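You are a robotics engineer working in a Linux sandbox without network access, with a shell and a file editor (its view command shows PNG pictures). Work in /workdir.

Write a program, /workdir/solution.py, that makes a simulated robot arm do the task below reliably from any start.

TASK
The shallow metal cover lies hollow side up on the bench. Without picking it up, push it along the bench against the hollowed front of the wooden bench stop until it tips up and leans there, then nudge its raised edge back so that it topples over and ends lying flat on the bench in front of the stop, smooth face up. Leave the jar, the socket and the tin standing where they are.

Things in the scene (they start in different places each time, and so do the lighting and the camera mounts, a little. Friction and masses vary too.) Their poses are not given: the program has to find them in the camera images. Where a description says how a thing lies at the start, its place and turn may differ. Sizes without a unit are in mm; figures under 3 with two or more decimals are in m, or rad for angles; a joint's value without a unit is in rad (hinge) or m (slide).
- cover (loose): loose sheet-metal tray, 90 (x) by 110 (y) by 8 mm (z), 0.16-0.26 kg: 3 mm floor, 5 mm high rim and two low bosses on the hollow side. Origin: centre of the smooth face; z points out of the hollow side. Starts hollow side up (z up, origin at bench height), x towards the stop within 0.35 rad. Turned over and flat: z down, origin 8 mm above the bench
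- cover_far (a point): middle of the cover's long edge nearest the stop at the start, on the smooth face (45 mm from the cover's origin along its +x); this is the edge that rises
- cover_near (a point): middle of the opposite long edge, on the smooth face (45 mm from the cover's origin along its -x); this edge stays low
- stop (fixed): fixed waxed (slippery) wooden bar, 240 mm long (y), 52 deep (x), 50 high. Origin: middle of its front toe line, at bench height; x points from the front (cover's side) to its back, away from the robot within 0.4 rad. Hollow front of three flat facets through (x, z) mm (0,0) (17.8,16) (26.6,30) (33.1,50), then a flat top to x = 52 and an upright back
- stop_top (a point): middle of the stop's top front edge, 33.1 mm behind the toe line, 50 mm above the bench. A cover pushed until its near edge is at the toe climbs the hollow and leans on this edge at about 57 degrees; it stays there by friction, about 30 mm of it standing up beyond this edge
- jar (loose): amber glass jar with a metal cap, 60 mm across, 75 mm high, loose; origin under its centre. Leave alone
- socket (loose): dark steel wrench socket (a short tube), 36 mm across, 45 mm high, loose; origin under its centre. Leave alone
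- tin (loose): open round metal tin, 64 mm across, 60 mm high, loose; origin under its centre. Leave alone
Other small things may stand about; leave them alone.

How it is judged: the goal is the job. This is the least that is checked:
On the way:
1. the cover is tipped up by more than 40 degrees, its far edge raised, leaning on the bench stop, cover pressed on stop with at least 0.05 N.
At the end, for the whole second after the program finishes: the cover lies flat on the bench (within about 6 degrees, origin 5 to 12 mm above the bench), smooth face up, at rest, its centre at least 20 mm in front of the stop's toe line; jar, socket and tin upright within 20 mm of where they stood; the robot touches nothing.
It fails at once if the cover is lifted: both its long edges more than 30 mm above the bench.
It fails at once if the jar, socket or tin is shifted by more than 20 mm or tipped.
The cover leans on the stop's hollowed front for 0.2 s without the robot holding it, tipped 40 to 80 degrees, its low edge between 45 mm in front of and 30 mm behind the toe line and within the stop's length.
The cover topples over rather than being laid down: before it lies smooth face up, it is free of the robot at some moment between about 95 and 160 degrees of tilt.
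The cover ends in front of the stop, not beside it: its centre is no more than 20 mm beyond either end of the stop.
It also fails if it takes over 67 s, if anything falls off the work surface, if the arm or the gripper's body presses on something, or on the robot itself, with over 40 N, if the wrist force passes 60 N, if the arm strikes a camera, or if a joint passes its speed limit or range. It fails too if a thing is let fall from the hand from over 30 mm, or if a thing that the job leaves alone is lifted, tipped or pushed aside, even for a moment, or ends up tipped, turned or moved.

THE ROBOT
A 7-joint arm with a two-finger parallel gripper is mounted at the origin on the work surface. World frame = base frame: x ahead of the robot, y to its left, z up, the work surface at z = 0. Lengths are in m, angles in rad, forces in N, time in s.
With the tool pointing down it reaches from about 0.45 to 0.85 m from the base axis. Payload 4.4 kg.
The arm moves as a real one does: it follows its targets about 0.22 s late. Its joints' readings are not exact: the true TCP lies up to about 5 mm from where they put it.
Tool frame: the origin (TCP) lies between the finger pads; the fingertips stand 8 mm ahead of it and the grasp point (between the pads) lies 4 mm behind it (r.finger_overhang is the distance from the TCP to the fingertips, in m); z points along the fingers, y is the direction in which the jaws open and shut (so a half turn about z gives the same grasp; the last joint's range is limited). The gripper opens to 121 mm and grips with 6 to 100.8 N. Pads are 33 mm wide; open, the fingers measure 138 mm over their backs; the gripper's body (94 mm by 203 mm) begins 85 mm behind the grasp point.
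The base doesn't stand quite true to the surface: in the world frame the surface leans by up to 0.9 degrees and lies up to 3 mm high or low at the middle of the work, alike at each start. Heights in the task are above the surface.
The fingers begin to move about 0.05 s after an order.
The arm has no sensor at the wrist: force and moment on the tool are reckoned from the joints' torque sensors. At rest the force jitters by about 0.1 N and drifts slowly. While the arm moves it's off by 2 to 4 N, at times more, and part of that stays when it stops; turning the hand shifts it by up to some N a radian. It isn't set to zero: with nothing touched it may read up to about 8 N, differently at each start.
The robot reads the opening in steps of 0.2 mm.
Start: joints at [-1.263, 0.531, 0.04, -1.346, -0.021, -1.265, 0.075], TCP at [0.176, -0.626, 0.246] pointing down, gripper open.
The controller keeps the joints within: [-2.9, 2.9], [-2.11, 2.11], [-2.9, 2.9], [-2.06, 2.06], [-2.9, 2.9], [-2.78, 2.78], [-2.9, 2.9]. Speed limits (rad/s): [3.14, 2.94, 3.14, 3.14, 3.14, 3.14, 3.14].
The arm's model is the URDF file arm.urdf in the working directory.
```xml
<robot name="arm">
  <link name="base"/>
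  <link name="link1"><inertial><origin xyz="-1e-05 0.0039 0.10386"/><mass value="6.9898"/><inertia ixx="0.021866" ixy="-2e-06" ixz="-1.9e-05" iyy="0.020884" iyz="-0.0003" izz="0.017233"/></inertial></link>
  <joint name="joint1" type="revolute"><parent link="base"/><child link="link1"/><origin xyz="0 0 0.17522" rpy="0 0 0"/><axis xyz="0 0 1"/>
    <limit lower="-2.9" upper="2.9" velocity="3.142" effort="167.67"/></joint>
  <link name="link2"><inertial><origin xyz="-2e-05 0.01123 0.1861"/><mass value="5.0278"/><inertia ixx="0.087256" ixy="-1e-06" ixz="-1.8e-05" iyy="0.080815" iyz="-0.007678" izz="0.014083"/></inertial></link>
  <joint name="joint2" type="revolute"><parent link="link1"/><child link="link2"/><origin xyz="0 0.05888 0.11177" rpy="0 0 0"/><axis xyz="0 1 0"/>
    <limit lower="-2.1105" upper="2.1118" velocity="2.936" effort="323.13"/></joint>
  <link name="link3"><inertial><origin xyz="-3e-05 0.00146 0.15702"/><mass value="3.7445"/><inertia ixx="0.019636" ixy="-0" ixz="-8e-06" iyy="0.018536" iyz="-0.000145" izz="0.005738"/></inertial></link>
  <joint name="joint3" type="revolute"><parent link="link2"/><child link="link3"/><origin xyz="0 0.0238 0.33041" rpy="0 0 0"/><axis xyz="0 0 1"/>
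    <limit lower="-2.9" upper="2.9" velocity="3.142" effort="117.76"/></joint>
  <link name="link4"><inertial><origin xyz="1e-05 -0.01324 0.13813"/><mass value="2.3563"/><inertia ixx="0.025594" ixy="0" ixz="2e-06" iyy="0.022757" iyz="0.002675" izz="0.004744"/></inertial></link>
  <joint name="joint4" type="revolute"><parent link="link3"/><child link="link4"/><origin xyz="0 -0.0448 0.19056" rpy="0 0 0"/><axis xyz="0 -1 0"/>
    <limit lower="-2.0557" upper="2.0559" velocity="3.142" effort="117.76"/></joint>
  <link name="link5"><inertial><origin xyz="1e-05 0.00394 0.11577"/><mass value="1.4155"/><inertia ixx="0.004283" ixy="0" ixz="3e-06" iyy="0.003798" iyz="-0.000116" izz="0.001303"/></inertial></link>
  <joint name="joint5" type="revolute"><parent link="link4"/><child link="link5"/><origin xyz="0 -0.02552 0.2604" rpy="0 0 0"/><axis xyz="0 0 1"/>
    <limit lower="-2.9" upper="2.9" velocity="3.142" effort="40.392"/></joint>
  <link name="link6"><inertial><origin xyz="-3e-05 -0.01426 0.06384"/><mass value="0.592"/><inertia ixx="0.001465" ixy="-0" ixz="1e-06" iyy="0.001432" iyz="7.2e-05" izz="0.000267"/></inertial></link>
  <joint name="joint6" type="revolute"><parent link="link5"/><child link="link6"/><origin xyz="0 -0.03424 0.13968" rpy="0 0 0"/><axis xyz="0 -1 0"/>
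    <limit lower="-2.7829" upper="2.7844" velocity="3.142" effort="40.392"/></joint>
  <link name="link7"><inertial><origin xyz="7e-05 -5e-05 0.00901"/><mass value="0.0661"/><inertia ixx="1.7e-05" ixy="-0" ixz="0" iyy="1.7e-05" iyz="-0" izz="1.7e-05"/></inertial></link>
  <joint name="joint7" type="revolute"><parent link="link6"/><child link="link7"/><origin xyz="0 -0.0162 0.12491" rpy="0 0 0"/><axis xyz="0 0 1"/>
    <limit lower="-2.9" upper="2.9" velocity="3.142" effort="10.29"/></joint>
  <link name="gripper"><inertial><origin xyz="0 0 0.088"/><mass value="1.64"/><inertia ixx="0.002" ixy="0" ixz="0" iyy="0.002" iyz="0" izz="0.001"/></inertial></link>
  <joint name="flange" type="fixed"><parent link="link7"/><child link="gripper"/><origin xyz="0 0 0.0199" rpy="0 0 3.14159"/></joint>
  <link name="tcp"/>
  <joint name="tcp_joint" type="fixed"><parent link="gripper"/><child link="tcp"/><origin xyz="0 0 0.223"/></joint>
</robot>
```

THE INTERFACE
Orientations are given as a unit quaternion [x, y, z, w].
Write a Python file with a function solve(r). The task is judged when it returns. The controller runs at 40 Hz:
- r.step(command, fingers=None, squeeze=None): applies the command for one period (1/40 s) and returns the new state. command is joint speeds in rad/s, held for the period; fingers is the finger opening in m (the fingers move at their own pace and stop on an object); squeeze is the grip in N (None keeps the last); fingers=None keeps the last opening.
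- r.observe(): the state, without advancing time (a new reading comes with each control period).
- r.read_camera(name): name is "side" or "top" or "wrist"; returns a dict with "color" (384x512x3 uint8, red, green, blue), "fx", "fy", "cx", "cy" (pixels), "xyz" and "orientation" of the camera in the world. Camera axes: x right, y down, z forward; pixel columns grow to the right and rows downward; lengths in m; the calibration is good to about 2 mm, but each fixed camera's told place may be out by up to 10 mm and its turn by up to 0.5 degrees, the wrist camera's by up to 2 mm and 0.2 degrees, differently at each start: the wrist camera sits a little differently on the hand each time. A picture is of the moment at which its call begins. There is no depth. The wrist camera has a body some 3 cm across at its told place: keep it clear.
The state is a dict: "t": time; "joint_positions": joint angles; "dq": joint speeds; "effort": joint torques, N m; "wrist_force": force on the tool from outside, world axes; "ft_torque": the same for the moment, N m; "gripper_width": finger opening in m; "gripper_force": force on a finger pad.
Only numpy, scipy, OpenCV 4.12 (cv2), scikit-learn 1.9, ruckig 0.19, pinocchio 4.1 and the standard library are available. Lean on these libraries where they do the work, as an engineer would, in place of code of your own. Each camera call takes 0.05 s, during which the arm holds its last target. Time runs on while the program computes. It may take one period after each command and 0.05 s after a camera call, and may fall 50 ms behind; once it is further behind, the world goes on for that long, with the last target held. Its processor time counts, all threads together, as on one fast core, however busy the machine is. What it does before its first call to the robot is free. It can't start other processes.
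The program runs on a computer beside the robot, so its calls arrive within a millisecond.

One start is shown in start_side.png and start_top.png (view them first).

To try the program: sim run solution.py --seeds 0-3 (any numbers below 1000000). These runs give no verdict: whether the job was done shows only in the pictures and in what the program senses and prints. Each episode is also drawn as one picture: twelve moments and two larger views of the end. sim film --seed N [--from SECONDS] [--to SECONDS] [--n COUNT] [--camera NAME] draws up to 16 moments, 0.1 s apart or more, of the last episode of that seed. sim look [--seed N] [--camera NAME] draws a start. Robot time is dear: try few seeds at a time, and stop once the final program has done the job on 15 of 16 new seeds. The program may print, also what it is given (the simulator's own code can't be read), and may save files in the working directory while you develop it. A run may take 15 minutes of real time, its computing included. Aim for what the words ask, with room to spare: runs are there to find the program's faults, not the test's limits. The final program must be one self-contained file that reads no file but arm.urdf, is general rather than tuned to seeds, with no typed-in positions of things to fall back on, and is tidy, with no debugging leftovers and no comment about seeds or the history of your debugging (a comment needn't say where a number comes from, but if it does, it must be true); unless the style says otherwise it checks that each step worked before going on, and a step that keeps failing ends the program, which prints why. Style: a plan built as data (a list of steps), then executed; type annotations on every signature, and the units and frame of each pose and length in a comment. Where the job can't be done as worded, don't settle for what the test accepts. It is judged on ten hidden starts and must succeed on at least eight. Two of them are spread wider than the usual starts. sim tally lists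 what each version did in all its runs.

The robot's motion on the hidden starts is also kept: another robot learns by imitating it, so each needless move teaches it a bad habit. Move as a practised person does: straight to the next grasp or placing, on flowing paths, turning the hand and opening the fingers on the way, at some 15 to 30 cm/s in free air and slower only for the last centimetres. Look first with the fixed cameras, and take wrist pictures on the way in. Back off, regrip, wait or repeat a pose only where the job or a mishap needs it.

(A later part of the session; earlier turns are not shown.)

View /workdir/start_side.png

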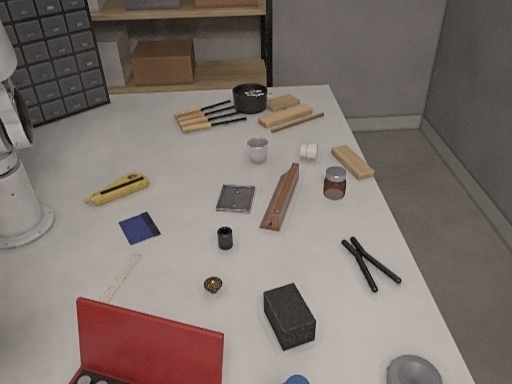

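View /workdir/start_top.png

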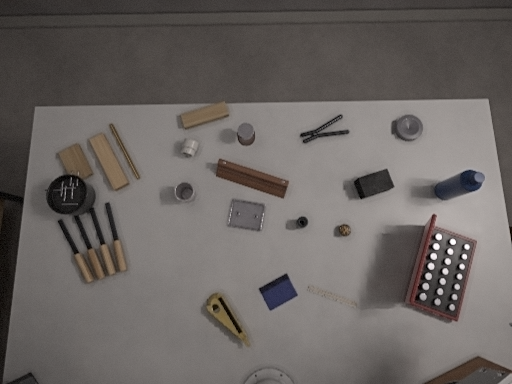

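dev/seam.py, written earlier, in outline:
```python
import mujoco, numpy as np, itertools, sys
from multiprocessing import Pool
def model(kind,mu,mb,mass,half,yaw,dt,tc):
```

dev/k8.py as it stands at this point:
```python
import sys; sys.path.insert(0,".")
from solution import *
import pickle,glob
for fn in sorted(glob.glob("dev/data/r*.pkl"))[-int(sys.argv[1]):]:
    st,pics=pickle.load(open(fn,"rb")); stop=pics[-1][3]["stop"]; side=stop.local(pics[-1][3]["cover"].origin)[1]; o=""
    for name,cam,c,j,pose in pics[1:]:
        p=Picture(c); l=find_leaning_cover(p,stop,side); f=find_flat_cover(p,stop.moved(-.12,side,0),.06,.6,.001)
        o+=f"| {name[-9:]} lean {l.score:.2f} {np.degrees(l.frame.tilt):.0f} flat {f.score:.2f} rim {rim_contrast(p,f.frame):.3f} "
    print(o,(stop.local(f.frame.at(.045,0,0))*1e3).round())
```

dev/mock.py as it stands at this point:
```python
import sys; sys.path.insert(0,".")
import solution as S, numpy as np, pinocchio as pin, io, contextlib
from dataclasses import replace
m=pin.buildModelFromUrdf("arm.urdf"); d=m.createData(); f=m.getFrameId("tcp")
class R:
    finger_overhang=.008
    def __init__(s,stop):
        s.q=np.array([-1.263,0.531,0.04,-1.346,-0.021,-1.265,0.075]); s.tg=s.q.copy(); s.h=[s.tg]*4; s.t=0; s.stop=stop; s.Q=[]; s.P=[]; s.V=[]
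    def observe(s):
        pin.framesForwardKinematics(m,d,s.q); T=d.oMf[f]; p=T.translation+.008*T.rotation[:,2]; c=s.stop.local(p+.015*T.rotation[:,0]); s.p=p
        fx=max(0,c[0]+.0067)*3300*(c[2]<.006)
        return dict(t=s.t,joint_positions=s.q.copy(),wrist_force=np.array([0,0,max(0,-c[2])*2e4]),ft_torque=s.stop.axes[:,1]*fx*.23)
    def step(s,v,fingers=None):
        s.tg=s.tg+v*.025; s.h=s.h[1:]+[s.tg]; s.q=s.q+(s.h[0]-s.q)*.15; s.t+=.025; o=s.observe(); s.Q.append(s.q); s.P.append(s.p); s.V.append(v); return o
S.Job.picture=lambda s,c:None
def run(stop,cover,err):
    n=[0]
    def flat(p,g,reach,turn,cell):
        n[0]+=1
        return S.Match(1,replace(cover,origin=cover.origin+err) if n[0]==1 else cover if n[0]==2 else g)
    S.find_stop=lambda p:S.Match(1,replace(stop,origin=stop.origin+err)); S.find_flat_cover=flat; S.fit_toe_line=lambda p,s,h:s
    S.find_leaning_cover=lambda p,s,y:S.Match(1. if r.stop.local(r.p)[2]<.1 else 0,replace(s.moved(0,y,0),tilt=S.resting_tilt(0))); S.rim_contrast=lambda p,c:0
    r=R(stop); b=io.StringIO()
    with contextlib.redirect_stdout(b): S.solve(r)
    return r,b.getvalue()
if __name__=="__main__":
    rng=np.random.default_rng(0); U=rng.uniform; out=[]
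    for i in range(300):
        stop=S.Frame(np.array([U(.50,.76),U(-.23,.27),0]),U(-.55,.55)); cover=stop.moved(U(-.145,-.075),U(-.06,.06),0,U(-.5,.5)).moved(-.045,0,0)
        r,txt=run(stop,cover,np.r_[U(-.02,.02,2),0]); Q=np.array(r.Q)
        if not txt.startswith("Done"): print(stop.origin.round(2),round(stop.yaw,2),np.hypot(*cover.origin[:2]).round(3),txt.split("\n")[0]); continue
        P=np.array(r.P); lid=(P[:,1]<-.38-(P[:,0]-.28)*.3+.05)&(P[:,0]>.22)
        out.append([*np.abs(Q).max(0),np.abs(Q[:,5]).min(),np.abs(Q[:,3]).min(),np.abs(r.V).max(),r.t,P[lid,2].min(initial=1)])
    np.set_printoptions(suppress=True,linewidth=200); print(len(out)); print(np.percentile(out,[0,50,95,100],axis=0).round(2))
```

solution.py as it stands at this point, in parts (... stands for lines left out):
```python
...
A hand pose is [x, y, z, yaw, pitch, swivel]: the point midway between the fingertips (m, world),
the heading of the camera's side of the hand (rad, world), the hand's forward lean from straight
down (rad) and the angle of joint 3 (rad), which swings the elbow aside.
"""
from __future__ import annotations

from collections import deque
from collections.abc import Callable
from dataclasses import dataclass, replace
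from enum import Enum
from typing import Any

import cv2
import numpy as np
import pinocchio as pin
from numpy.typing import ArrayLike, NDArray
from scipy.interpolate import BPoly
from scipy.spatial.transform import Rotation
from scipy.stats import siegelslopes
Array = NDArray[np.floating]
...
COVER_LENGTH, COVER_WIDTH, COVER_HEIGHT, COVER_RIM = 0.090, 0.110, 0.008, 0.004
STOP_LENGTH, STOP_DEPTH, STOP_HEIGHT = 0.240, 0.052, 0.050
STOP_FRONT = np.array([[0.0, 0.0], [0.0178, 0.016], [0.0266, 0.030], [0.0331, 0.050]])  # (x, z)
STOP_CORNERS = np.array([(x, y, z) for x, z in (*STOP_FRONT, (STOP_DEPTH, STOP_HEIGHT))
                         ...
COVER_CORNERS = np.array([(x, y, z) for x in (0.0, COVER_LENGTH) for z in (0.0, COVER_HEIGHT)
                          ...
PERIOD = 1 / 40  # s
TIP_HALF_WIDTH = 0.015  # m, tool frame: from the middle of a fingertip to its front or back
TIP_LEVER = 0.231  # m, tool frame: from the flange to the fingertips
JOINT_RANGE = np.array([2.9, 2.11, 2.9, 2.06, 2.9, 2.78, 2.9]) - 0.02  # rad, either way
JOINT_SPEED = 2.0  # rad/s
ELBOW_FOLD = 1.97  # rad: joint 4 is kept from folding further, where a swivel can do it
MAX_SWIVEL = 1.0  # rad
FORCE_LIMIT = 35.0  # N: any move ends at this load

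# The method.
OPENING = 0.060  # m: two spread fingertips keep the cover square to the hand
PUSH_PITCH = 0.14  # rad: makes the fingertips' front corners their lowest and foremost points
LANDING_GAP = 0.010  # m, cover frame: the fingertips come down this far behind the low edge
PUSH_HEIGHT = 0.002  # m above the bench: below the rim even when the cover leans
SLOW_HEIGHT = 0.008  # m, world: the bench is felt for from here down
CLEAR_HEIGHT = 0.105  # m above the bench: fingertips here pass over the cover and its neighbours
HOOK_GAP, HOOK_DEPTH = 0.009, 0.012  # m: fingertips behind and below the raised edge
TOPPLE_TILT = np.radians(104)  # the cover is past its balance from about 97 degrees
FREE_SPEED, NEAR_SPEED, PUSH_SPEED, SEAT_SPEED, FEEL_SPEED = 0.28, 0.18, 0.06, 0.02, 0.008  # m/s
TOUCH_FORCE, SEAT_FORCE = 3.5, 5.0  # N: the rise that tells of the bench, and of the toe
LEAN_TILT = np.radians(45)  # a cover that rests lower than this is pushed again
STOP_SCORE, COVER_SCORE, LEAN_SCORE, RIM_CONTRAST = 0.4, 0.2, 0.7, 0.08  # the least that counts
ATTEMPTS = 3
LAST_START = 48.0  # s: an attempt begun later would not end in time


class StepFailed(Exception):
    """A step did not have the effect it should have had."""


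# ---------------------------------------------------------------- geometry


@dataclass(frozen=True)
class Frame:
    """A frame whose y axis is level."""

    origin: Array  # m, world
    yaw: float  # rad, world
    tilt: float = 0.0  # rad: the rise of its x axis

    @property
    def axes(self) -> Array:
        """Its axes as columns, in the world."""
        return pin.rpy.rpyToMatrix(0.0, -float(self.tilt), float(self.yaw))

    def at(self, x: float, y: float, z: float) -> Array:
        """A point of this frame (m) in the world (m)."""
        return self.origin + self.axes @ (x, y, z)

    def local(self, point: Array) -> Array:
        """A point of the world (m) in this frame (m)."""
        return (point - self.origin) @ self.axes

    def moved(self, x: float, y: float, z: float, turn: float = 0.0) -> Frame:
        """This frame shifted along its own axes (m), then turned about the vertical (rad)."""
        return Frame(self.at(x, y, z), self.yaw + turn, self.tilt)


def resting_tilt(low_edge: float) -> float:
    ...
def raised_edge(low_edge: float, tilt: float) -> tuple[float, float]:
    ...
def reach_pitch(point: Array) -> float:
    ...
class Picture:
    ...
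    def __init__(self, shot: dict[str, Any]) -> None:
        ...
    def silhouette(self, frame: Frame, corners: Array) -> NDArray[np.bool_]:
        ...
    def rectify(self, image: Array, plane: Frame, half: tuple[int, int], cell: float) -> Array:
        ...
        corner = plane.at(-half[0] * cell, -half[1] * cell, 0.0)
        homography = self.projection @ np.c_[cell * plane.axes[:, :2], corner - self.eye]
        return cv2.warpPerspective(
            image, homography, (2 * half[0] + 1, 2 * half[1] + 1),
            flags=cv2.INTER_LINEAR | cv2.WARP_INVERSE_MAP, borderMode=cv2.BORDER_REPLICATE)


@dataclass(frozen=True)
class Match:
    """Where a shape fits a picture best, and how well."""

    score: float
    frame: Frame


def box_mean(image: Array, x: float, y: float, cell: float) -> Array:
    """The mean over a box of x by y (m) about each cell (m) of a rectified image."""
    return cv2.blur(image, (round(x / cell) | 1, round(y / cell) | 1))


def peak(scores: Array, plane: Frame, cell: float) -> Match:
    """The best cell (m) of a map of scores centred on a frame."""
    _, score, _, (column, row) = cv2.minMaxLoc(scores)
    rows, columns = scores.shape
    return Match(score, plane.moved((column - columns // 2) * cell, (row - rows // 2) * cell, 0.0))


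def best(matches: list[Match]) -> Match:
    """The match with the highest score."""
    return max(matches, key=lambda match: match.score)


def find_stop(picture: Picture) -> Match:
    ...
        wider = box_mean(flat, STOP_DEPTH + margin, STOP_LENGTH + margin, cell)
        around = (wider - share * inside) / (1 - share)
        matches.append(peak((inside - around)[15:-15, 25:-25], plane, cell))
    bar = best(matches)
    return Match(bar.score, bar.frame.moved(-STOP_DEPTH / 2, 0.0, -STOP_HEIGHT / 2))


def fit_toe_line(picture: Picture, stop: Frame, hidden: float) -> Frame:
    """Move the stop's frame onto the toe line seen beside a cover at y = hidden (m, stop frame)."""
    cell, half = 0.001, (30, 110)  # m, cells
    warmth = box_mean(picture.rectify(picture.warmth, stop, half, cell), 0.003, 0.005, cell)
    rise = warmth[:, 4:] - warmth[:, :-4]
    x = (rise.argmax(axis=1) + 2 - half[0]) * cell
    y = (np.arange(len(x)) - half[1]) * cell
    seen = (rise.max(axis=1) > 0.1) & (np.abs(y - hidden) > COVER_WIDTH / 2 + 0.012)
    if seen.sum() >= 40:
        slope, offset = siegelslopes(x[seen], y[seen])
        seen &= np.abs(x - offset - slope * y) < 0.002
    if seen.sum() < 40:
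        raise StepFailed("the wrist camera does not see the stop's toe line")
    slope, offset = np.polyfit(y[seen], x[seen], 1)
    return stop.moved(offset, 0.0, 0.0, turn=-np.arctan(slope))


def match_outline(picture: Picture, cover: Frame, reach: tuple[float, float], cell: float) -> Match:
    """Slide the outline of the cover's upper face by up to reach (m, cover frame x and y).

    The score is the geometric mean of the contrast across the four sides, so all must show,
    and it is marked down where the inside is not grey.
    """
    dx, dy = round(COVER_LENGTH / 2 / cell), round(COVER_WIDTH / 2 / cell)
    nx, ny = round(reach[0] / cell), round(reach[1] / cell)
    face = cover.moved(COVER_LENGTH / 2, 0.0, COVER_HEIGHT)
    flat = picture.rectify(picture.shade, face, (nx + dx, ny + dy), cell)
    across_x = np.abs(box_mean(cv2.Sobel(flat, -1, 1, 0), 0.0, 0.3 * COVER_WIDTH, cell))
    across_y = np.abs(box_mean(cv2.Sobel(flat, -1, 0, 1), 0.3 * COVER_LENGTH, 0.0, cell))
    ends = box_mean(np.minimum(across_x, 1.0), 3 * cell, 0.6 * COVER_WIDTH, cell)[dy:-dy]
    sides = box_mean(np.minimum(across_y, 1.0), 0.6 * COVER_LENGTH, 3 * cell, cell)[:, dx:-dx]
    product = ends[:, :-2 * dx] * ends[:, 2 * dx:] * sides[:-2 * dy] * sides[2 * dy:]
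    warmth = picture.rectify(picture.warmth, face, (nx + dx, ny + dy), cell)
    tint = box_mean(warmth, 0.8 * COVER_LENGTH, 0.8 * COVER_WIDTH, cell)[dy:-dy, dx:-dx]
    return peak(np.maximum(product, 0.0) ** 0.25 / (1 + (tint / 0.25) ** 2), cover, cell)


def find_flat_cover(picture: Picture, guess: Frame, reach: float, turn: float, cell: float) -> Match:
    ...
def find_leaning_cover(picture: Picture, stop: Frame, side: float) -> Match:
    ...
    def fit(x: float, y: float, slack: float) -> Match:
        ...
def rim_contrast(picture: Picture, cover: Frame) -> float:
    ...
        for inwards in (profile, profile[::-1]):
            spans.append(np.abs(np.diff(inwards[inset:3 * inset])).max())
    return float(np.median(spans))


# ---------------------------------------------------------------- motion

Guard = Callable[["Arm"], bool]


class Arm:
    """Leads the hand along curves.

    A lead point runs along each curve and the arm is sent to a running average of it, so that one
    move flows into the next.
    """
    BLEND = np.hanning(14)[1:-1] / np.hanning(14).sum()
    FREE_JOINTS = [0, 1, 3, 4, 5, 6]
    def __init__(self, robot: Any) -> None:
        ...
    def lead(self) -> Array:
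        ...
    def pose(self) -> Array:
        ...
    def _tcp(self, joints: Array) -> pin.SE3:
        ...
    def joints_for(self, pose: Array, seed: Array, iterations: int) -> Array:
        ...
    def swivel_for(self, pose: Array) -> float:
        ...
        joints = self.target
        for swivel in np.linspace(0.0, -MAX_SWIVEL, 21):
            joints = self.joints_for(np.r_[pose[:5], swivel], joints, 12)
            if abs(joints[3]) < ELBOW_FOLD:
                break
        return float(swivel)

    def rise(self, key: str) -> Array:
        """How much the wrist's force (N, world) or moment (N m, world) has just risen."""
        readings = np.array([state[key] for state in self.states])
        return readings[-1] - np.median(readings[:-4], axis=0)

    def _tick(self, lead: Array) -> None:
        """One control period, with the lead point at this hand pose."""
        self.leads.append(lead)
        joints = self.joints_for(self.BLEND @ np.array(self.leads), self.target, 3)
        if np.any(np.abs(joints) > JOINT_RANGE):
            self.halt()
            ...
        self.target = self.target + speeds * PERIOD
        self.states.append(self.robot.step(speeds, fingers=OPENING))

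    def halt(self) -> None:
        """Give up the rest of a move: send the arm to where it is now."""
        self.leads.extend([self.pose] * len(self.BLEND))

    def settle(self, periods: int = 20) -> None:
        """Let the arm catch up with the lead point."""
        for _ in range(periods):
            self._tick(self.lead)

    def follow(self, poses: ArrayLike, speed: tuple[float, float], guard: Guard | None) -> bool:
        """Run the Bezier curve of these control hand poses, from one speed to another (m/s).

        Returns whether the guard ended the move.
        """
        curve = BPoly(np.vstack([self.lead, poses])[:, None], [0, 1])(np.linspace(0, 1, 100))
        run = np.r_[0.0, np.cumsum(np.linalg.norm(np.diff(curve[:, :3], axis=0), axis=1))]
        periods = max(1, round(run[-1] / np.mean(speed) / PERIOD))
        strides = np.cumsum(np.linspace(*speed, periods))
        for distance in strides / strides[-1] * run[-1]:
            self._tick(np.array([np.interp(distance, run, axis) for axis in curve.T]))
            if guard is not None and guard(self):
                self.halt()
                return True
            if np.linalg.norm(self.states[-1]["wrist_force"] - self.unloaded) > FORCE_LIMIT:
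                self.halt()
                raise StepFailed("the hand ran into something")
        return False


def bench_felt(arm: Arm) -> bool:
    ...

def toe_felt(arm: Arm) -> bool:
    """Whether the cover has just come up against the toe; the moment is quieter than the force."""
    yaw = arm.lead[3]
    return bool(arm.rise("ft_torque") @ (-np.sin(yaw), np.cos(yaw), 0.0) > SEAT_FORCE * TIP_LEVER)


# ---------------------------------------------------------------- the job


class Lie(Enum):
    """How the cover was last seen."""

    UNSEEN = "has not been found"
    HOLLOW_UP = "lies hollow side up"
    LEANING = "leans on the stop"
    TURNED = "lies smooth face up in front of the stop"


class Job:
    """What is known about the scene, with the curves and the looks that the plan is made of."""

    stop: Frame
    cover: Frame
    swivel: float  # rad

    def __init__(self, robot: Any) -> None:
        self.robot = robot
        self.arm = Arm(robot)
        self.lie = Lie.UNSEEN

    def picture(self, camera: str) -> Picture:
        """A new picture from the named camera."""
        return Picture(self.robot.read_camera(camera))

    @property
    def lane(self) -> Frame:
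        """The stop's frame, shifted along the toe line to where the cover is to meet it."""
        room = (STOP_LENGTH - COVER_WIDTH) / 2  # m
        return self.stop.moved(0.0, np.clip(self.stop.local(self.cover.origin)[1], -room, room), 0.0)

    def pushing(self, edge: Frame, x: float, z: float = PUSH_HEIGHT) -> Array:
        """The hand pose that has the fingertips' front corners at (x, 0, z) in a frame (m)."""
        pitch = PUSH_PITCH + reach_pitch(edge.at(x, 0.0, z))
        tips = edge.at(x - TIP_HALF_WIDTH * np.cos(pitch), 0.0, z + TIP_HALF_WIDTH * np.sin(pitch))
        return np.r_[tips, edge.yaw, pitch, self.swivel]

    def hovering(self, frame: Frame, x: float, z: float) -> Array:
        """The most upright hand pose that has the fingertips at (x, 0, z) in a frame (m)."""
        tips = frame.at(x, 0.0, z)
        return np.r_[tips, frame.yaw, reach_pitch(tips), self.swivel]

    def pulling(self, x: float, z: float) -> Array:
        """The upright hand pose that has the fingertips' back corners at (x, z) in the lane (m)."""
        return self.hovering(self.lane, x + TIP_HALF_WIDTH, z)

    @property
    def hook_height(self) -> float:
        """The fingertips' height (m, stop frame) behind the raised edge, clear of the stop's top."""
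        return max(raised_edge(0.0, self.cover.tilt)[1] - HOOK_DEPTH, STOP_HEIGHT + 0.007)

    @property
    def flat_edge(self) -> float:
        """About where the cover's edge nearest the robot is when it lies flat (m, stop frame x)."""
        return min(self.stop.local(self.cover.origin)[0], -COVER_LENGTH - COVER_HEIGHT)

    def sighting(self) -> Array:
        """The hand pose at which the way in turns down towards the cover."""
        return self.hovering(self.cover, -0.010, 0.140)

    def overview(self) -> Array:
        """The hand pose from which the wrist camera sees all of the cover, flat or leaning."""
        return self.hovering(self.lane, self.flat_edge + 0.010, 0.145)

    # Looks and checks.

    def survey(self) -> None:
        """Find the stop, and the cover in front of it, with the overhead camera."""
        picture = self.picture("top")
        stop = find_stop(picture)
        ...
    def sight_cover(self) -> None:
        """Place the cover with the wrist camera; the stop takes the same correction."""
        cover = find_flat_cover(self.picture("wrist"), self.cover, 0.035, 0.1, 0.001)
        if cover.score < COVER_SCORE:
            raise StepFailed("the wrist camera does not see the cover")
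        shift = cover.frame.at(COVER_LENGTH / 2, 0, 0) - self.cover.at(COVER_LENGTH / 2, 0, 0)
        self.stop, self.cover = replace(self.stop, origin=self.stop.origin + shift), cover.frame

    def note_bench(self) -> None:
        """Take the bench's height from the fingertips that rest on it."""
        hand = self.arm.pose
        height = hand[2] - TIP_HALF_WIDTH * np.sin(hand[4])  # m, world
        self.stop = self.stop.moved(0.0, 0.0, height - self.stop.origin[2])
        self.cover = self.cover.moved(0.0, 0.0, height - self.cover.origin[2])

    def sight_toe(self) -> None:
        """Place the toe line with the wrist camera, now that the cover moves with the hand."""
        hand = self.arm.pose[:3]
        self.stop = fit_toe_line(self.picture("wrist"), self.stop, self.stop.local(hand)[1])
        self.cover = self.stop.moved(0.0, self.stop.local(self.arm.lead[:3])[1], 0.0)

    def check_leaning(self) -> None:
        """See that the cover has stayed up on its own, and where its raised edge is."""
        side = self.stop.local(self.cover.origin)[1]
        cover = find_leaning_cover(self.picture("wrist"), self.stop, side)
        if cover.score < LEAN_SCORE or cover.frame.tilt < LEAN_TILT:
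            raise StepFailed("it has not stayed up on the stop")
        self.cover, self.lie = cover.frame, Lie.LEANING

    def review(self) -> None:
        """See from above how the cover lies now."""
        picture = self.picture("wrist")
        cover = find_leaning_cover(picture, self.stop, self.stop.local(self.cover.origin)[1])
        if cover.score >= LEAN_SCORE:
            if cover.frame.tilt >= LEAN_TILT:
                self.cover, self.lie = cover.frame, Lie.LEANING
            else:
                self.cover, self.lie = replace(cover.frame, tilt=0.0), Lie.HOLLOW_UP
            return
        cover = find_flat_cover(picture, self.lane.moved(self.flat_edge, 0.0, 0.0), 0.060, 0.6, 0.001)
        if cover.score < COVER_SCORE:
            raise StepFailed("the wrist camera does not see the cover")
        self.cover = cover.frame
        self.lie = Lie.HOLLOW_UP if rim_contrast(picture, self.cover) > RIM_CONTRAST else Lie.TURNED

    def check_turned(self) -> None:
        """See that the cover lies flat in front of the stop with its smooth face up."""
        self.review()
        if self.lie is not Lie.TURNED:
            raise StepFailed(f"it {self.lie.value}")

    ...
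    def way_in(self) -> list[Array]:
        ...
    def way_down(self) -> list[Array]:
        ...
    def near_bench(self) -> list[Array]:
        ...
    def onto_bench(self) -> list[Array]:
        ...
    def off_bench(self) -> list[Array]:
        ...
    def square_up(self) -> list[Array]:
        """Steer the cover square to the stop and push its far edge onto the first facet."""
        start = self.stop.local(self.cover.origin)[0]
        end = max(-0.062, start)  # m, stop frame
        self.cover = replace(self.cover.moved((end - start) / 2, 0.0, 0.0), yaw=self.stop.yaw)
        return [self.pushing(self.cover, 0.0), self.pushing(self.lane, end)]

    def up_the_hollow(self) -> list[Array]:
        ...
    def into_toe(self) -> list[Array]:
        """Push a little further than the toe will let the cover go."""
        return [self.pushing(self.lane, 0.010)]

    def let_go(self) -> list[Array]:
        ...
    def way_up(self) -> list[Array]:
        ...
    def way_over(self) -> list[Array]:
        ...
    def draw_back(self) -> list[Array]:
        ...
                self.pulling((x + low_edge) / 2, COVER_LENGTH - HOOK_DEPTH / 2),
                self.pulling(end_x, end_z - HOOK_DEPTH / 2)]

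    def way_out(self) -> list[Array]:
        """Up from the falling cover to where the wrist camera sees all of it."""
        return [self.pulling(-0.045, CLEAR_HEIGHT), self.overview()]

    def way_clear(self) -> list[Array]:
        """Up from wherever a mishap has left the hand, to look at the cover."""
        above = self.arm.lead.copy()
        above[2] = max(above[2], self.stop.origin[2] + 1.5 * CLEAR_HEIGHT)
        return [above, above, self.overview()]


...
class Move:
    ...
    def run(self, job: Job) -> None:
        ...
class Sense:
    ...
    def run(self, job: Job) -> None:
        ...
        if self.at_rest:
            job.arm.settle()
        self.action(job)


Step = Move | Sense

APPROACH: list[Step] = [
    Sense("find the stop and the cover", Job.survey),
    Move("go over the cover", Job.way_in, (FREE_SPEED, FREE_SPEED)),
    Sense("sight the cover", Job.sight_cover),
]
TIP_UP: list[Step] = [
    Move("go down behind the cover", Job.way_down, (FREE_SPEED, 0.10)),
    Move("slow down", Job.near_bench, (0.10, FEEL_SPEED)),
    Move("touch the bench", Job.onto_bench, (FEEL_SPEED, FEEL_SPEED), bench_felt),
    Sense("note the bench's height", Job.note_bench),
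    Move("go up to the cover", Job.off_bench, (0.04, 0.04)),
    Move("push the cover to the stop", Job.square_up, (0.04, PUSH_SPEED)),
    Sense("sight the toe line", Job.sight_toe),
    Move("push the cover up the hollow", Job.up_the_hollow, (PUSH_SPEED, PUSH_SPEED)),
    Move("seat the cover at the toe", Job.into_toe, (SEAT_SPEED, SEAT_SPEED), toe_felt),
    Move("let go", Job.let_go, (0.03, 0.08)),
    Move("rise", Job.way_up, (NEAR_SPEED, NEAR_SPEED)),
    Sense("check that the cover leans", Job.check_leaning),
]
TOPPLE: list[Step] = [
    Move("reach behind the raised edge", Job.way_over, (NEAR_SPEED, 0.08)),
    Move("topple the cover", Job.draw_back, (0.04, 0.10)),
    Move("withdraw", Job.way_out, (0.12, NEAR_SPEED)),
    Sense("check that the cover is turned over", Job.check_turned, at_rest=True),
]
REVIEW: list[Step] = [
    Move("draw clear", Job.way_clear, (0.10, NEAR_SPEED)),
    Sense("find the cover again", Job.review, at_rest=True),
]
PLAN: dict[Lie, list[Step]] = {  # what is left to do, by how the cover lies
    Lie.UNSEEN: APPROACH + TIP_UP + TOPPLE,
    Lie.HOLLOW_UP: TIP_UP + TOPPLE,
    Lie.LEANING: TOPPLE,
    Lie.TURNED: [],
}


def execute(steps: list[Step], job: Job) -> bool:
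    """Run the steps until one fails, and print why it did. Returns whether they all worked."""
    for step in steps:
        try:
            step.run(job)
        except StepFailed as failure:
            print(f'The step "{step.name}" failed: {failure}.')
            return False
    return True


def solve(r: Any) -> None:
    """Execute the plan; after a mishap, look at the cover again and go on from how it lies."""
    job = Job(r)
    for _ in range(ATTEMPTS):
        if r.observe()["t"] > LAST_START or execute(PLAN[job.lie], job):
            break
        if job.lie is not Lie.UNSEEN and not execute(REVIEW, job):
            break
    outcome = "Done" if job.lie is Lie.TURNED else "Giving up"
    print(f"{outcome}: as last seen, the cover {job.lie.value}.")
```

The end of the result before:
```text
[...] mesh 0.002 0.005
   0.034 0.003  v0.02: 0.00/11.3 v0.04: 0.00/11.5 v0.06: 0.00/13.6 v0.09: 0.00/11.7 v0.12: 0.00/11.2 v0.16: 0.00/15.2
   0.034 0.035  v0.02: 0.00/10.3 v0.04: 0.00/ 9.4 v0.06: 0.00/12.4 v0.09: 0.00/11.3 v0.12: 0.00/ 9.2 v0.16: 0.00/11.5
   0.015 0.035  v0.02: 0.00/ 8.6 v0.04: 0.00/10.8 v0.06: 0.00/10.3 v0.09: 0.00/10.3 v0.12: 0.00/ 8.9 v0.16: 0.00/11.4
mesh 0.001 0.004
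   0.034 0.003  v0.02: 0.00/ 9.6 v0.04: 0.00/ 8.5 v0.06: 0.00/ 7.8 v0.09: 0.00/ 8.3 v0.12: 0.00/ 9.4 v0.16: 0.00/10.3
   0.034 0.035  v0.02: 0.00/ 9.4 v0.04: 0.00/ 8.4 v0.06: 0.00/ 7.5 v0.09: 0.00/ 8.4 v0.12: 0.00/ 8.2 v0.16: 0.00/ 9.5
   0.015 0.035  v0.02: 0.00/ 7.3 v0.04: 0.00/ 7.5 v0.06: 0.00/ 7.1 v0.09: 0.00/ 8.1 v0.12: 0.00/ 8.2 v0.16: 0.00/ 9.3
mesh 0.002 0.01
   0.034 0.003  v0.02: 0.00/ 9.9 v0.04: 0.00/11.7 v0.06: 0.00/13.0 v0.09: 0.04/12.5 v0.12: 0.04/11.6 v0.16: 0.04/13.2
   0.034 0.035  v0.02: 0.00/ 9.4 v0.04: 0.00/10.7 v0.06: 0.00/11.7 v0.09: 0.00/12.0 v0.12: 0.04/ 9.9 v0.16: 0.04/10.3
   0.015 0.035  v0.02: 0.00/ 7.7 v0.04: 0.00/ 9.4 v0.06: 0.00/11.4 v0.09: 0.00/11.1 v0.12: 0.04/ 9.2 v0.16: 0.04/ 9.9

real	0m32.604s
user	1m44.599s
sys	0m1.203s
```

```bash
cd /workdir; cat > dev/seam2.py <<'E'
from seam import *
np.set_printoptions(suppress=True,linewidth=200,precision=1)
m=model("box",.15,.5,.2,.034,.02,.002,.005); d=mujoco.MjData(m); v=.06; k=0
while d.ctrl[0]<.075:
    d.ctrl[0]=v*(d.time-.05*(1-np.exp(-d.time/.05))); mujoco.mj_step(m,d); k+=1
    if k%12==0:
        f=np.zeros(6); o=[]
        for i,c in enumerate(d.contact):
            mujoco.mj_contactForce(m,d,i,f)
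            if f[0]>.2: o.append(f"{c.geom1}-{c.geom2}:{f[0]:.1f}@{np.degrees(np.arctan2(c.frame[2],c.frame[0])):.0f}")
        print(f"{(d.qpos[7]-.106)*1e3:.1f} {3300*(d.ctrl[0]-d.qpos[7])-100*d.qvel[6]:.1f}",*o)
E
cd dev; python3 seam2.py
```

```text
-106.0 0.5 0-4:0.5@90 0-4:0.5@90 0-4:0.5@90 0-4:0.5@90
-105.8 1.7 0-4:0.7@90 0-4:0.7@90
-105.6 3.5
-105.0 4.0
-104.1 3.6
-102.9 4.3 0-4:13.3@90 0-4:1.9@90 0-4:13.3@90 0-4:1.9@90 6-9:5.6@172 6-9:5.6@172 6-10:5.6@172 6-10:5.6@172
-101.5 2.8
-100.1 3.0 0-4:11.1@90 0-4:11.1@90 6-9:4.9@172 6-9:4.9@172 6-10:4.9@172 6-10:4.9@172
-98.6 1.2 0-4:0.5@90 0-4:0.8@90 0-4:0.5@90 0-4:0.8@90
-97.3 2.4
-95.9 2.3 0-4:1.1@90 0-4:1.1@90
-94.4 1.6 0-4:0.6@90 0-4:0.6@90
-93.0 4.0
-91.5 2.9 6-10:1.2@172
-90.1 2.5 0-4:1.6@90
-88.6 1.7 0-4:4.6@90 1-4:6.7@132 6-10:3.8@172 6-10:4.3@172
-87.1 1.9 1-4:0.6@132 6-10:0.6@172
-85.6 2.3 0-4:4.6@90 1-4:5.5@132 6-10:2.7@172 6-10:3.9@172
-84.1 1.4
-82.6 1.4 0-4:3.7@90 1-4:4.4@132 6-10:1.8@172 6-10:2.6@172
-81.1 1.2 1-4:0.4@132
-79.7 1.3 0-4:4.2@90 1-4:5.5@132 6-10:3.2@172 6-10:3.6@172
-78.3 1.9 0-4:0.8@90 6-10:0.4@172
-76.9 1.4 0-4:0.4@90 6-10:0.3@172
-75.4 2.7
-74.2 3.1 0-4:1.2@90 6-9:0.4@172
-72.8 2.4 0-4:1.1@90 6-10:0.9@172 6-10:0.6@172
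-71.4 2.2 0-4:0.8@90 6-10:0.4@172
-70.0 3.1 0-4:0.4@90 6-10:0.5@172
-68.5 2.2 0-4:0.4@90 6-10:0.2@172 6-10:0.2@172
-66.9 1.3
-65.5 2.1 2-4:1.3@148 6-10:0.3@172 6-10:1.3@172
-64.0 2.0 0-4:0.4@90 6-10:0.5@172
-62.7 3.0 0-4:0.8@90 2-4:0.8@148
-61.6 4.1 0-4:0.9@90 6-10:0.7@172
-60.2 3.3 0-4:3.0@90 3-4:7.8@162 6-10:4.9@172 6-10:2.7@172
-58.5 1.7 0-4:1.4@90 3-4:1.8@162
-57.0 2.4 0-4:1.7@90 3-4:3.1@162 6-10:2.3@172 6-10:1.1@172
-55.5 2.3
-54.3 4.1 0-4:4.6@90 3-4:8.6@162 6-10:8.4@172
-52.8 2.7 0-4:1.3@90 3-4:2.2@162 6-10:1.9@172 6-10:0.6@172
-51.3 2.9 0-4:3.5@90 3-4:7.6@162 6-10:4.1@172 6-10:3.2@172
-49.9 3.5 3-4:0.5@162 6-10:0.3@172 6-10:0.7@172
-48.6 3.1 0-4:1.1@90
-47.1 2.6
-45.5 2.2 0-4:2.9@90 6-10:1.0@172 6-10:0.7@172
-44.0 2.9 0-4:0.9@90 3-4:1.1@125
-42.5 1.4 0-4:3.7@90 3-4:5.0@126 6-10:1.5@172 6-10:1.4@172
-40.8 0.3 3-4:0.4@126
-39.3 1.0 3-4:1.3@127 6-10:1.0@172
-37.8 0.9 3-4:0.3@128 6-10:0.7@172
-36.4 1.4 0-4:1.5@90
-35.0 2.0 0-4:6.9@90 6-10:5.2@172
-33.7 2.4 3-4:0.2@130
```

```bash
cd /workdir; cat > dev/catch.py <<'E'
import sys; sys.path.insert(0,".")
import solution as S, numpy as np
def solve(r):
    job=S.Job(r); S.execute(S.APPROACH+S.TIP_UP[:7],job); arm=job.arm; lane=job.lane
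    P=lambda x,t:job.pushing(lane.moved(0,0,0,t).moved(x,0,0),0)
    P=lambda x,t:job.pushing(lane.moved(x,0,0,t),0)
    arm.halt(); S.FORCE_LIMIT=99; res={}
    ey=lane.axes[:,1]
    for rep in range(4):
        for t in (-.035,0):
            for v in (.03,.06,.12):
                if r.observe()["t"]>63: break
                arm.follow([P(-.092,t)],(.1,.1),None); arm.settle(14)
                base=arm.states[-1]["ft_torque"]@ey; rec=[]
                def g(a):
                    f=(a.states[-1]["ft_torque"]@ey-base)/.231; x=lane.local(a.pose[:3])[0]+.015; rec.append((f,x))
                    return x>-.056 or (len(rec)>3 and min(rec[-1][0],rec[-2][0])>13)
                arm.follow([P(-.005,t)],(v,v),g); R=np.array(rec)
                res.setdefault((t,v),[]).append(f"{R[R[:,1]<-.07,0].max():4.1f}/{R[R[:,1]>=-.07,0].max(initial=0):4.1f}{'JAM' if R[-1,1]<-.056 else '   '}")
    for k,v in res.items(): print(k,*v)
E
sim run dev/catch.py --seeds 23
```

```text
seed 23: ran (51.0 s)
  peaks (forces smoothed over 0.04 s; joint_speed as a share of its limit): {'wrist_N': 44.2, 'joint_speed': 0.16}
  printed:
    (-0.035, 0.03)  4.6/16.1JAM -0.0/ 0.0    -0.1/ 0.0     0.0/ 0.0   
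    (-0.035, 0.06) -0.0/18.1JAM -0.1/ 0.0    -0.0/ 0.0    -0.1/ 0.0   
    (-0.035, 0.12)  0.0/21.9JAM  0.0/ 0.0    -0.0/ 0.0     0.0/ 0.0   
    (0, 0.03)  0.0/16.3JAM -0.0/ 0.0     0.0/ 0.0     0.1/ 0.0   
    (0, 0.06) -0.1/17.7JAM -0.2/ 0.0     0.1/ 0.0     0.0/ 0.0   
    (0, 0.12) 10.5/10.7     0.2/ 0.0     0.0/ 0.0     0.1/ 0.0   
seed 23 drawn, picture: /workdir/pics/film_16_23.png
1 run
```

```bash
cd /workdir; cat > dev/catch.py <<'E'
import sys,json; sys.path.insert(0,".")
import solution as S, numpy as np
def solve(r):
    c=json.load(open("dev/cfg.json")); S.PUSH_PITCH=c.get("pitch",.14); S.OPENING=c.get("open",.06)
    job=S.Job(r); S.execute(S.APPROACH[:2],job); arm=job.arm
    p=job.picture("wrist"); job.picture=lambda n:p; job.sight_cover(); job.stop=S.fit_toe_line(p,job.stop,9)
    S.execute(S.TIP_UP[:5],job); start=job.stop.local(job.cover.origin)[0]
    job.cover=S.replace(job.cover.moved((-.1-start)/2,0,0),yaw=job.stop.yaw); lane=job.lane; v=c["v"]
    P=lambda x:job.pushing(lane.moved(x,0,0,c.get("t",0)),0)
    ey=lane.axes[:,1]; base=arm.states[-1]; rec=[]
    def g(a):
        s=a.states[-1]; f=((s["ft_torque"]-base["ft_torque"])@ey)/.231; x=lane.local(a.pose[:3])[0]+.015; rec.append((x*1e3,f))
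        return x>-.045 or (len(rec)>3 and min(rec[-1][1],rec[-2][1])>14)
    arm.follow([job.pushing(job.cover,0),P(-.1)],(.04,v),g); arm.follow([P(.01)],(v,v),g)
    print(c," ".join(f"{x:.1f}:{f:.1f}" for x,f in rec if x>-102))
E
for c in '{"v":0.06}' '{"v":0.12}' '{"v":0.03}'; do echo $c > dev/cfg.json; sim run dev/catch.py --seeds 23 | grep -v -e drawn -e "1 run" -e printed; done
```

```text
seed 23: ran (9.55 s)
  peaks (forces smoothed over 0.04 s; joint_speed as a share of its limit): {'wrist_N': 11.12, 'joint_speed': 0.16}
    {'v': 0.06} -101.9:-1.6 -100.5:-1.8 -99.0:-1.7 -97.5:-1.7 -96.0:-1.7 -94.5:-1.7 -93.0:-1.7 -91.5:-1.6 -90.0:-1.8 -88.7:0.2 -87.5:0.4 -86.2:0.5 -84.8:0.5 -83.3:0.3 -81.7:0.1 -80.0:-0.2 -78.4:-0.4 -76.8:-0.4 -75.2:-0.6 -73.6:-0.5 -72.1:-0.4 -70.8:1.3 -69.6:1.2 -68.3:1.0 -66.8:0.8 -65.2:0.5 -63.6:0.1 -61.9:0.1 -60.3:2.0 -59.2:2.0 -58.0:2.2 -56.6:1.7 -54.9:1.1 -53.1:0.7 -51.4:0.4 -49.6:0.3 -48.0:0.2 -46.3:0.1 -44.8:-0.6
seed 23: ran (8.72 s)
  peaks (forces smoothed over 0.04 s; joint_speed as a share of its limit): {'wrist_N': 11.12, 'joint_speed': 0.16}
    {'v': 0.12} -101.7:-1.7 -98.8:-1.6 -95.8:-1.6 -92.9:-1.7 -89.9:-1.5 -87.3:0.2 -84.6:0.2 -81.8:0.3 -78.9:-0.0 -75.9:-0.2 -72.8:-0.4 -70.1:1.8 -67.4:1.0 -64.5:0.5 -61.4:0.1 -58.8:3.3 -56.1:1.6 -53.1:0.6 -50.0:0.4 -46.8:0.0 -43.6:-1.4
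seed 23: ran (10.57 s)
  peaks (forces smoothed over 0.04 s; joint_speed as a share of its limit): {'wrist_N': 31.57, 'joint_speed': 0.16}
    {'v': 0.03} -101.6:-1.8 -100.8:-1.7 -100.0:-1.8 -99.3:-1.7 -98.5:-1.5 -97.8:-1.7 -97.0:-1.7 -96.3:-1.8 -95.5:-1.7 -94.8:-1.7 -94.0:-1.9 -93.3:-1.7 -92.5:-1.8 -91.8:-1.7 -91.0:-1.7 -90.3:-1.7 -89.6:0.2 -89.1:0.1 -88.7:0.7 -88.2:1.1 -87.6:1.3 -86.9:1.2 -86.1:0.9 -85.2:0.6 -84.3:0.3 -83.4:-0.0 -82.5:-0.2 -81.7:0.0 -80.8:-0.1 -80.1:-0.1 -79.3:-0.2 -78.5:-0.2 -77.8:-0.2 -77.0:-0.3 -76.2:-0.4 -75.5:-0.5 -74.7:-0.5 -73.9:-0.5 -73.2:-0.7 -72.4:-0.6 -71.7:0.8 -71.2:1.2 -70.7:1.3 -70.1:1.4 -69.4:1.3 -68.7:1.1 -67.8:0.8 -66.9:0.5 -66.0:0.5 -65.2:0.3 -64.4:0.3 -63.6:0.2 -62.8:0.2 -62.0:0.1 -61.2:0.0 -60.4:0.4 -60.1:4.6 -60.0:6.4 -59.9:8.0 -59.9:9.7 -59.8:11.4 -59.7:13.0 -59.7:14.7 -59.6:16.3
```

```bash
cd /workdir; python3 - <<'E'
s=open("solution.py").read()
def rep(a,b):
    global s
    assert s.count(a)==1,a
    s=s.replace(a,b)
def between(a,b,new):
    global s
    i=s.index(a); j=s.index(b,i) if b else len(s); s=s[:i]+new+s[j:]
between("FREE_SPEED, NEAR_SPEED, PUSH","LEAN_TILT",'''FREE_SPEED, NEAR_SPEED, SEAT_SPEED, FEEL_SPEED = 0.28, 0.18, 0.02, 0.008  # m/s
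PUSH_SPEED = 0.11  # m/s: a slow edge catches in the joints between the stop's facets
TOUCH_FORCE, SEAT_FORCE, CATCH_FORCE = 3.5, 4.0, 8.0  # N: rises that tell of bench, toe and catch
NEAR_TOE = -0.028  # m, stop frame x: from here on, what stops the fingertips is the toe
''')
between("class StepFailed","# ------",'''class Lie(Enum):
    """What is known of how the cover lies."""

    UNSEEN = "has not been found"
    SURVEYED = "has been seen only from overhead"
    HOLLOW_UP = "lies hollow side up"
    CAUGHT = "is caught part of the way up the stop"
    LEANING = "leans on the stop"
    TURNED = "lies smooth face up in front of the stop"
    UNKNOWN = "has not been seen since the mishap"


class StepFailed(Exception):
    """A step did not have the effect it should have had."""

    def __init__(self, reason: str, lie: Lie = Lie.UNKNOWN) -> None:
        super().__init__(reason)
        self.lie = lie


''')
between("class Lie(Enum):\n    \"\"\"How","class Job:","")
between("def fit_toe_line","def match_outline",'''def refine_stop(picture: Picture, stop: Frame, hidden: float = np.inf) -> Frame:
    """Move the stop's frame onto its toe line, if enough of that is in view.

    A cover that stands on the line has its middle at y = hidden (m, stop frame).
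    """
    cell, half, least = 0.001, (18, 110), 60  # m, cells, rows
    warmth = box_mean(picture.rectify(picture.warmth, stop, half, cell), 0.003, 0.005, cell)
    rise = warmth[:, 6:] - warmth[:, :-6]
    crest = np.maximum(rise - 0.7 * rise.max(axis=1, keepdims=True), 0.0) + 1e-9
    x = (crest @ np.arange(crest.shape[1]) / crest.sum(axis=1) + 3 - half[0]) * cell
    y = (np.arange(len(x)) - half[1]) * cell
    seen = (rise.max(axis=1) > 0.08) & (warmth.max(axis=1) > 0.15)
    seen &= np.abs(y - hidden) > COVER_WIDTH / 2 + 0.012
    if seen.sum() >= least:
        slope, offset = siegelslopes(x[seen], y[seen])
        seen &= np.abs(x - offset - slope * y) < 0.002
    if seen.sum() < least:
        return stop
    slope, offset = np.polyfit(y[seen], x[seen], 1)
    return stop.moved(offset, 0.0, 0.0, turn=-np.arctan(slope))


''')
rep('Guard = Callable[["Arm"], bool]\n\n','')
between("    def rise(","    def _tick",'''    def rise(self, key: str) -> Array:
        """The last two readings of force (N, world) or moment (N m, world) less those before."""
        readings = np.array([state[key] for state in self.states])
        return readings[-2:] - np.median(readings[:-4], axis=0)

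''')
between("    def halt(","    def settle",'''    def halt(self, recoil: ArrayLike = (0.0, 0.0, 0.0)) -> None:
        """Give up the rest of a move: send the arm to where it is now, plus a recoil (m, world)."""
        self.leads.extend([self.pose + np.r_[recoil, 0.0, 0.0, 0.0]] * len(self.BLEND))

''')
between("    def follow(","# ---------------------------------------------------------------- the job",'''    def follow(self, poses: ArrayLike, speed: tuple[float, float]) -> Iterator[None]:
        """Run the Bezier curve of these control hand poses, from one speed to another (m/s).

        Yields after each control period, so that the caller can watch the move and end it.
        """
        curve = BPoly(np.vstack([self.lead, poses])[:, None], [0, 1])(np.linspace(0, 1, 100))
        run = np.r_[0.0, np.cumsum(np.linalg.norm(np.diff(curve[:, :3], axis=0), axis=1))]
        periods = max(1, round(run[-1] / np.mean(speed) / PERIOD))
        strides = np.cumsum(np.linspace(*speed, periods))
        for distance in strides / strides[-1] * run[-1]:
            self._tick(np.array([np.interp(distance, run, axis) for axis in curve.T]))
            yield
            load = self.states[-1]["wrist_force"] - self.unloaded
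            if np.linalg.norm(load) > FORCE_LIMIT:
                self.halt(RECOIL * load / np.linalg.norm(load))
                self.settle()
                raise StepFailed("the hand ran into something")


''')
rep("import Callable","import Callable, Iterator")
rep("FORCE_LIMIT = 35.0  # N: any move ends at this load\n","FORCE_LIMIT = 30.0  # N: any move ends at this load\nRECOIL = 0.006  # m: and the hand gives way by this much\n")
between("    # Looks and checks.","    def note_bench",'''    # Feeling, once in each period of a move: each tells whether the move has arrived.

    def contact_below(self) -> bool:
        """Whether the fingertips have just come down on something."""
        return bool(self.arm.rise("wrist_force")[-1, 2] > TOUCH_FORCE)

    def contact_at_toe(self) -> bool:
        """Whether the pushed cover has come up against the toe. Fails if it sticks before that.

        The push is reckoned from the moment, which is quieter than the force.
        """
        push = (self.arm.rise("ft_torque") @ self.stop.axes[:, 1]).min() / TIP_LEVER  # N
        corner = self.stop.local(self.arm.pose[:3]) + (TIP_HALF_WIDTH, 0.0, 0.0)  # m, stop frame
        if corner[0] > NEAR_TOE:
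            return bool(push > SEAT_FORCE)
        if push > CATCH_FORCE:
            self.arm.halt(-RECOIL * self.stop.axes[:, 0])
            self.arm.settle(10)
            self.cover = self.stop.moved(corner[0], corner[1], 0.0)
            raise StepFailed("the cover has stuck short of the toe", Lie.CAUGHT)
        return False

    # Looks and checks.

    def survey(self) -> None:
        """Find the stop, and the cover in front of it, with the overhead camera."""
        picture = self.picture("top")
        stop = find_stop(picture)
        if stop.score < STOP_SCORE:
            raise StepFailed("the overhead camera does not see the stop", Lie.UNSEEN)
        self.stop = refine_stop(picture, stop.frame)
        cover = find_flat_cover(picture, self.stop.moved(-0.160, 0.0, 0.0), 0.090, 0.7, 0.002)
        if cover.score < COVER_SCORE:
            raise StepFailed("the overhead camera does not see the cover", Lie.UNSEEN)
        self.cover = cover.frame
        nearest = self.pushing(self.cover, -LANDING_GAP - 0.025)  # allows for the camera's error
        self.swivel = min(self.arm.swivel_for(pose) for pose in (self.sighting(), nearest))

    def sight(self) -> None:
        """Place the cover and the stop anew with the wrist camera."""
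        picture = self.picture("wrist")
        cover = find_flat_cover(picture, self.cover, 0.035, 0.1, 0.001)
        if cover.score < COVER_SCORE:
            raise StepFailed("the wrist camera does not see the cover", Lie.SURVEYED)
        shift = cover.frame.at(COVER_LENGTH / 2, 0, 0) - self.cover.at(COVER_LENGTH / 2, 0, 0)
        self.stop = refine_stop(picture, replace(self.stop, origin=self.stop.origin + shift))
        self.cover = cover.frame

''')
rep("    swivel: float  # rad\n","    swivel: float = 0.0  # rad\n")
between("    def sight_toe","    def review",'''    def check_leaning(self) -> None:
        """See that the cover has stayed up on its own, and where its raised edge is."""
        picture = self.picture("wrist")
        side = self.stop.local(self.cover.origin)[1]
        self.stop = replace(refine_stop(picture, self.stop, side), yaw=self.stop.yaw)
        cover = find_leaning_cover(picture, self.stop, side)
        if cover.score < LEAN_SCORE or cover.frame.tilt < LEAN_TILT:
            raise StepFailed("it has not stayed up on the stop")
        self.cover = cover.frame

''')
rep('raise StepFailed(f"it {self.lie.value}")','raise StepFailed(f"it {self.lie.value}", self.lie)')
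rep("and push its far edge onto the first facet","as it is pushed up to it")
rep("end = max(-0.062, start)","end = max(-COVER_LENGTH, start)")
rep("return [self.pushing(self.lane, 0.010)]","return [self.pushing(self.lane, 0.016)]")
rep('''    def way_clear(''','''    def over_rim(self) -> list[Array]:
        """From behind the caught cover to just over its near rim."""
        return [self.pushing(self.cover, x, z)
                for x, z in ((-0.008, 0.022), (0.008, 0.022), (0.008, COVER_HEIGHT + 0.004))]

    def onto_rim(self) -> list[Array]:
        """Down until the fingertips press on the cover."""
        return [self.pushing(self.cover, 0.008, -0.004)]

    def drag_down(self) -> list[Array]:
        """Drag the cover back off the stop, sinking with its rim, for a new run at the hollow."""
        return [self.arm.lead + np.r_[self.stop.axes @ (-0.035, 0.0, -0.0006), 0.0, 0.0, 0.0]]

    def way_clear(''')
between("@dataclass(frozen=True)\nclass Move","@dataclass(frozen=True)\nclass Sense",'''@dataclass(frozen=True)
class Move:
    """Run a curve, to its end or until a contact is felt."""

    name: str
    curve: Callable[[Job], list[Array]]
    speed: tuple[float, float]  # m/s at its start and at its end
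    feel: Callable[[Job], bool] | None = None
    needs_contact: bool = False

    def run(self, job: Job) -> None:
        """Do the move."""
        for _ in job.arm.follow(self.curve(job), self.speed):
            if self.feel is not None and self.feel(job):
                job.arm.halt()
                return
        if self.needs_contact:
            raise StepFailed("no contact was felt")


''')
between("APPROACH: list",None,'''APPROACH: list[Step] = [
    Sense("find the stop and the cover", Job.survey),
    Move("go over the cover", Job.way_in, (FREE_SPEED, FREE_SPEED)),
    Sense("sight the cover and the stop", Job.sight),
]
TIP_UP: list[Step] = [
    Move("go down behind the cover", Job.way_down, (FREE_SPEED, 0.10)),
    Move("slow down", Job.near_bench, (0.10, FEEL_SPEED)),
    Move("touch the bench", Job.onto_bench, (FEEL_SPEED, FEEL_SPEED), Job.contact_below, True),
    Sense("note the bench's height", Job.note_bench),
    Move("go up to the cover", Job.off_bench, (0.04, 0.05)),
    Move("push the cover to the stop", Job.square_up, (0.05, PUSH_SPEED)),
    Move("push it up the hollow", Job.up_the_hollow, (PUSH_SPEED, PUSH_SPEED), Job.contact_at_toe),
    Move("seat it at the toe", Job.into_toe, (SEAT_SPEED, SEAT_SPEED), Job.contact_at_toe, True),
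    Move("let go", Job.let_go, (0.03, 0.08)),
    Move("rise", Job.way_up, (NEAR_SPEED, NEAR_SPEED)),
    Sense("check that the cover leans", Job.check_leaning),
]
TOPPLE: list[Step] = [
    Move("reach behind the raised edge", Job.way_over, (NEAR_SPEED, 0.08)),
    Move("topple the cover", Job.draw_back, (0.04, 0.10)),
    Move("withdraw", Job.way_out, (0.12, NEAR_SPEED)),
    Sense("check that the cover is turned over", Job.check_turned, at_rest=True),
]
FREE_COVER: list[Step] = [
    Move("go over the rim", Job.over_rim, (0.06, 0.02)),
    Move("press on the rim", Job.onto_rim, (FEEL_SPEED, FEEL_SPEED), Job.contact_below, True),
    Move("drag the cover back", Job.drag_down, (0.04, 0.04)),
]
REVIEW: list[Step] = [
    Move("draw clear", Job.way_clear, (0.10, NEAR_SPEED)),
    Sense("find the cover again", Job.review, at_rest=True),
]
PLAN: dict[Lie, list[Step]] = {  # the steps to take, by how the cover lies
    Lie.UNSEEN: APPROACH + TIP_UP + TOPPLE,
    Lie.SURVEYED: [Sense("sight them again", Job.sight, at_rest=True), *TIP_UP, *TOPPLE],
    Lie.HOLLOW_UP: TIP_UP + TOPPLE,
    Lie.LEANING: TOPPLE,
    Lie.CAUGHT: FREE_COVER + REVIEW,
    Lie.UNKNOWN: REVIEW,
}


def solve(r: Any) -> None:
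    """Execute the plan; after a mishap, go on from how the cover lies then."""
    job = Job(r)
    failures = 0
    while job.lie is not Lie.TURNED:
        if failures > RETRIES or r.observe()["t"] > LAST_START:
            print(f"Giving up after {failures} failed steps: the cover {job.lie.value}.")
            return
        for step in PLAN[job.lie]:
            try:
                step.run(job)
            except StepFailed as failure:
                print(f'The step "{step.name}" failed: {failure}.')
                job.lie = failure.lie
                failures += 1
                break
    print(f"Done: the cover {job.lie.value}.")
''')
rep("ATTEMPTS = 3","RETRIES = 3")
rep("LAST_START = 48.0  # s: an attempt","LAST_START = 50.0  # s: a retry")
open("solution.py","w").write(s)
E
python3 -m pyflakes solution.py; sed -i 's/S.fit_toe_line=lambda p,s,h:s/S.refine_stop=lambda p,s,h=0:s/' dev/mock.py; python3 dev/mock.py
cat > dev/k10.py <<'E'
import sys; sys.path.insert(0,".")
from solution import *
import pickle,glob
for fn in sorted(glob.glob("dev/data/r*.pkl"))[2:]:
    st,pics=pickle.load(open(fn,"rb"))
    if len(pics)<4: continue
    ref=pics[3][3]["stop"]; p=Picture(pics[0][2]); a=find_stop(p).frame; b=refine_stop(p,a); c0=pics[2][3]["stop"]; c0=replace(c0,origin=c0.origin*[1,1,0]); c=refine_stop(Picture(pics[1][2]),c0)
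    e=refine_stop(Picture(pics[3][2]),c,ref.local(pics[3][3]["cover"].origin)[1])
    print("yaw err box/top/wrist1/lean",np.round([x.yaw-ref.yaw for x in (a,b,c,e)],3),"x",np.round([a.local(b.origin)[0]*1e3]+[ref.local(x.origin)[0]*1e3 for x in (c0,c,e)],1),c is c0)
E
python3 dev/k10.py
```

```text
300
[[ 1.26  0.72  0.04  1.36  0.02  1.26  0.19  0.62  0.58  0.5  10.55  0.17]
 [ 1.26  0.89  0.04  1.89  0.16  1.26  0.61  0.78  1.25  0.75 11.88  0.21]
 [ 1.26  1.05  0.75  1.96  0.72  1.32  1.22  0.95  1.35  1.57 13.03  0.22]
 [ 1.26  1.13  1.    1.99  1.18  1.45  2.07  1.05  1.35  2.   13.6   0.23]]
yaw err box/top/wrist1/lean [ 0.004  0.    -0.003  0.   ] x [ 1.6  1.4 -2.4 -0.3] False
yaw err box/top/wrist1/lean [0.004 0.008 0.004 0.007] x [-0.1  1.7  1.7 -1. ] True
yaw err box/top/wrist1/lean [ 0.023  0.001 -0.001  0.002] x [ 0.5 -5.3 -2.4 -0.1] False
yaw err box/top/wrist1/lean [-0.025  0.003 -0.025  0.   ] x [ 1.3  4.6  4.6 -1. ] True
yaw err box/top/wrist1/lean [-0.021 -0.002  0.001  0.003] x [ 1.1 -0.6 -1.6 -0.4] False
yaw err box/top/wrist1/lean [-0.017 -0.01  -0.009 -0.004] x [ 0.2  3.5 -1.5  0.5] False
```

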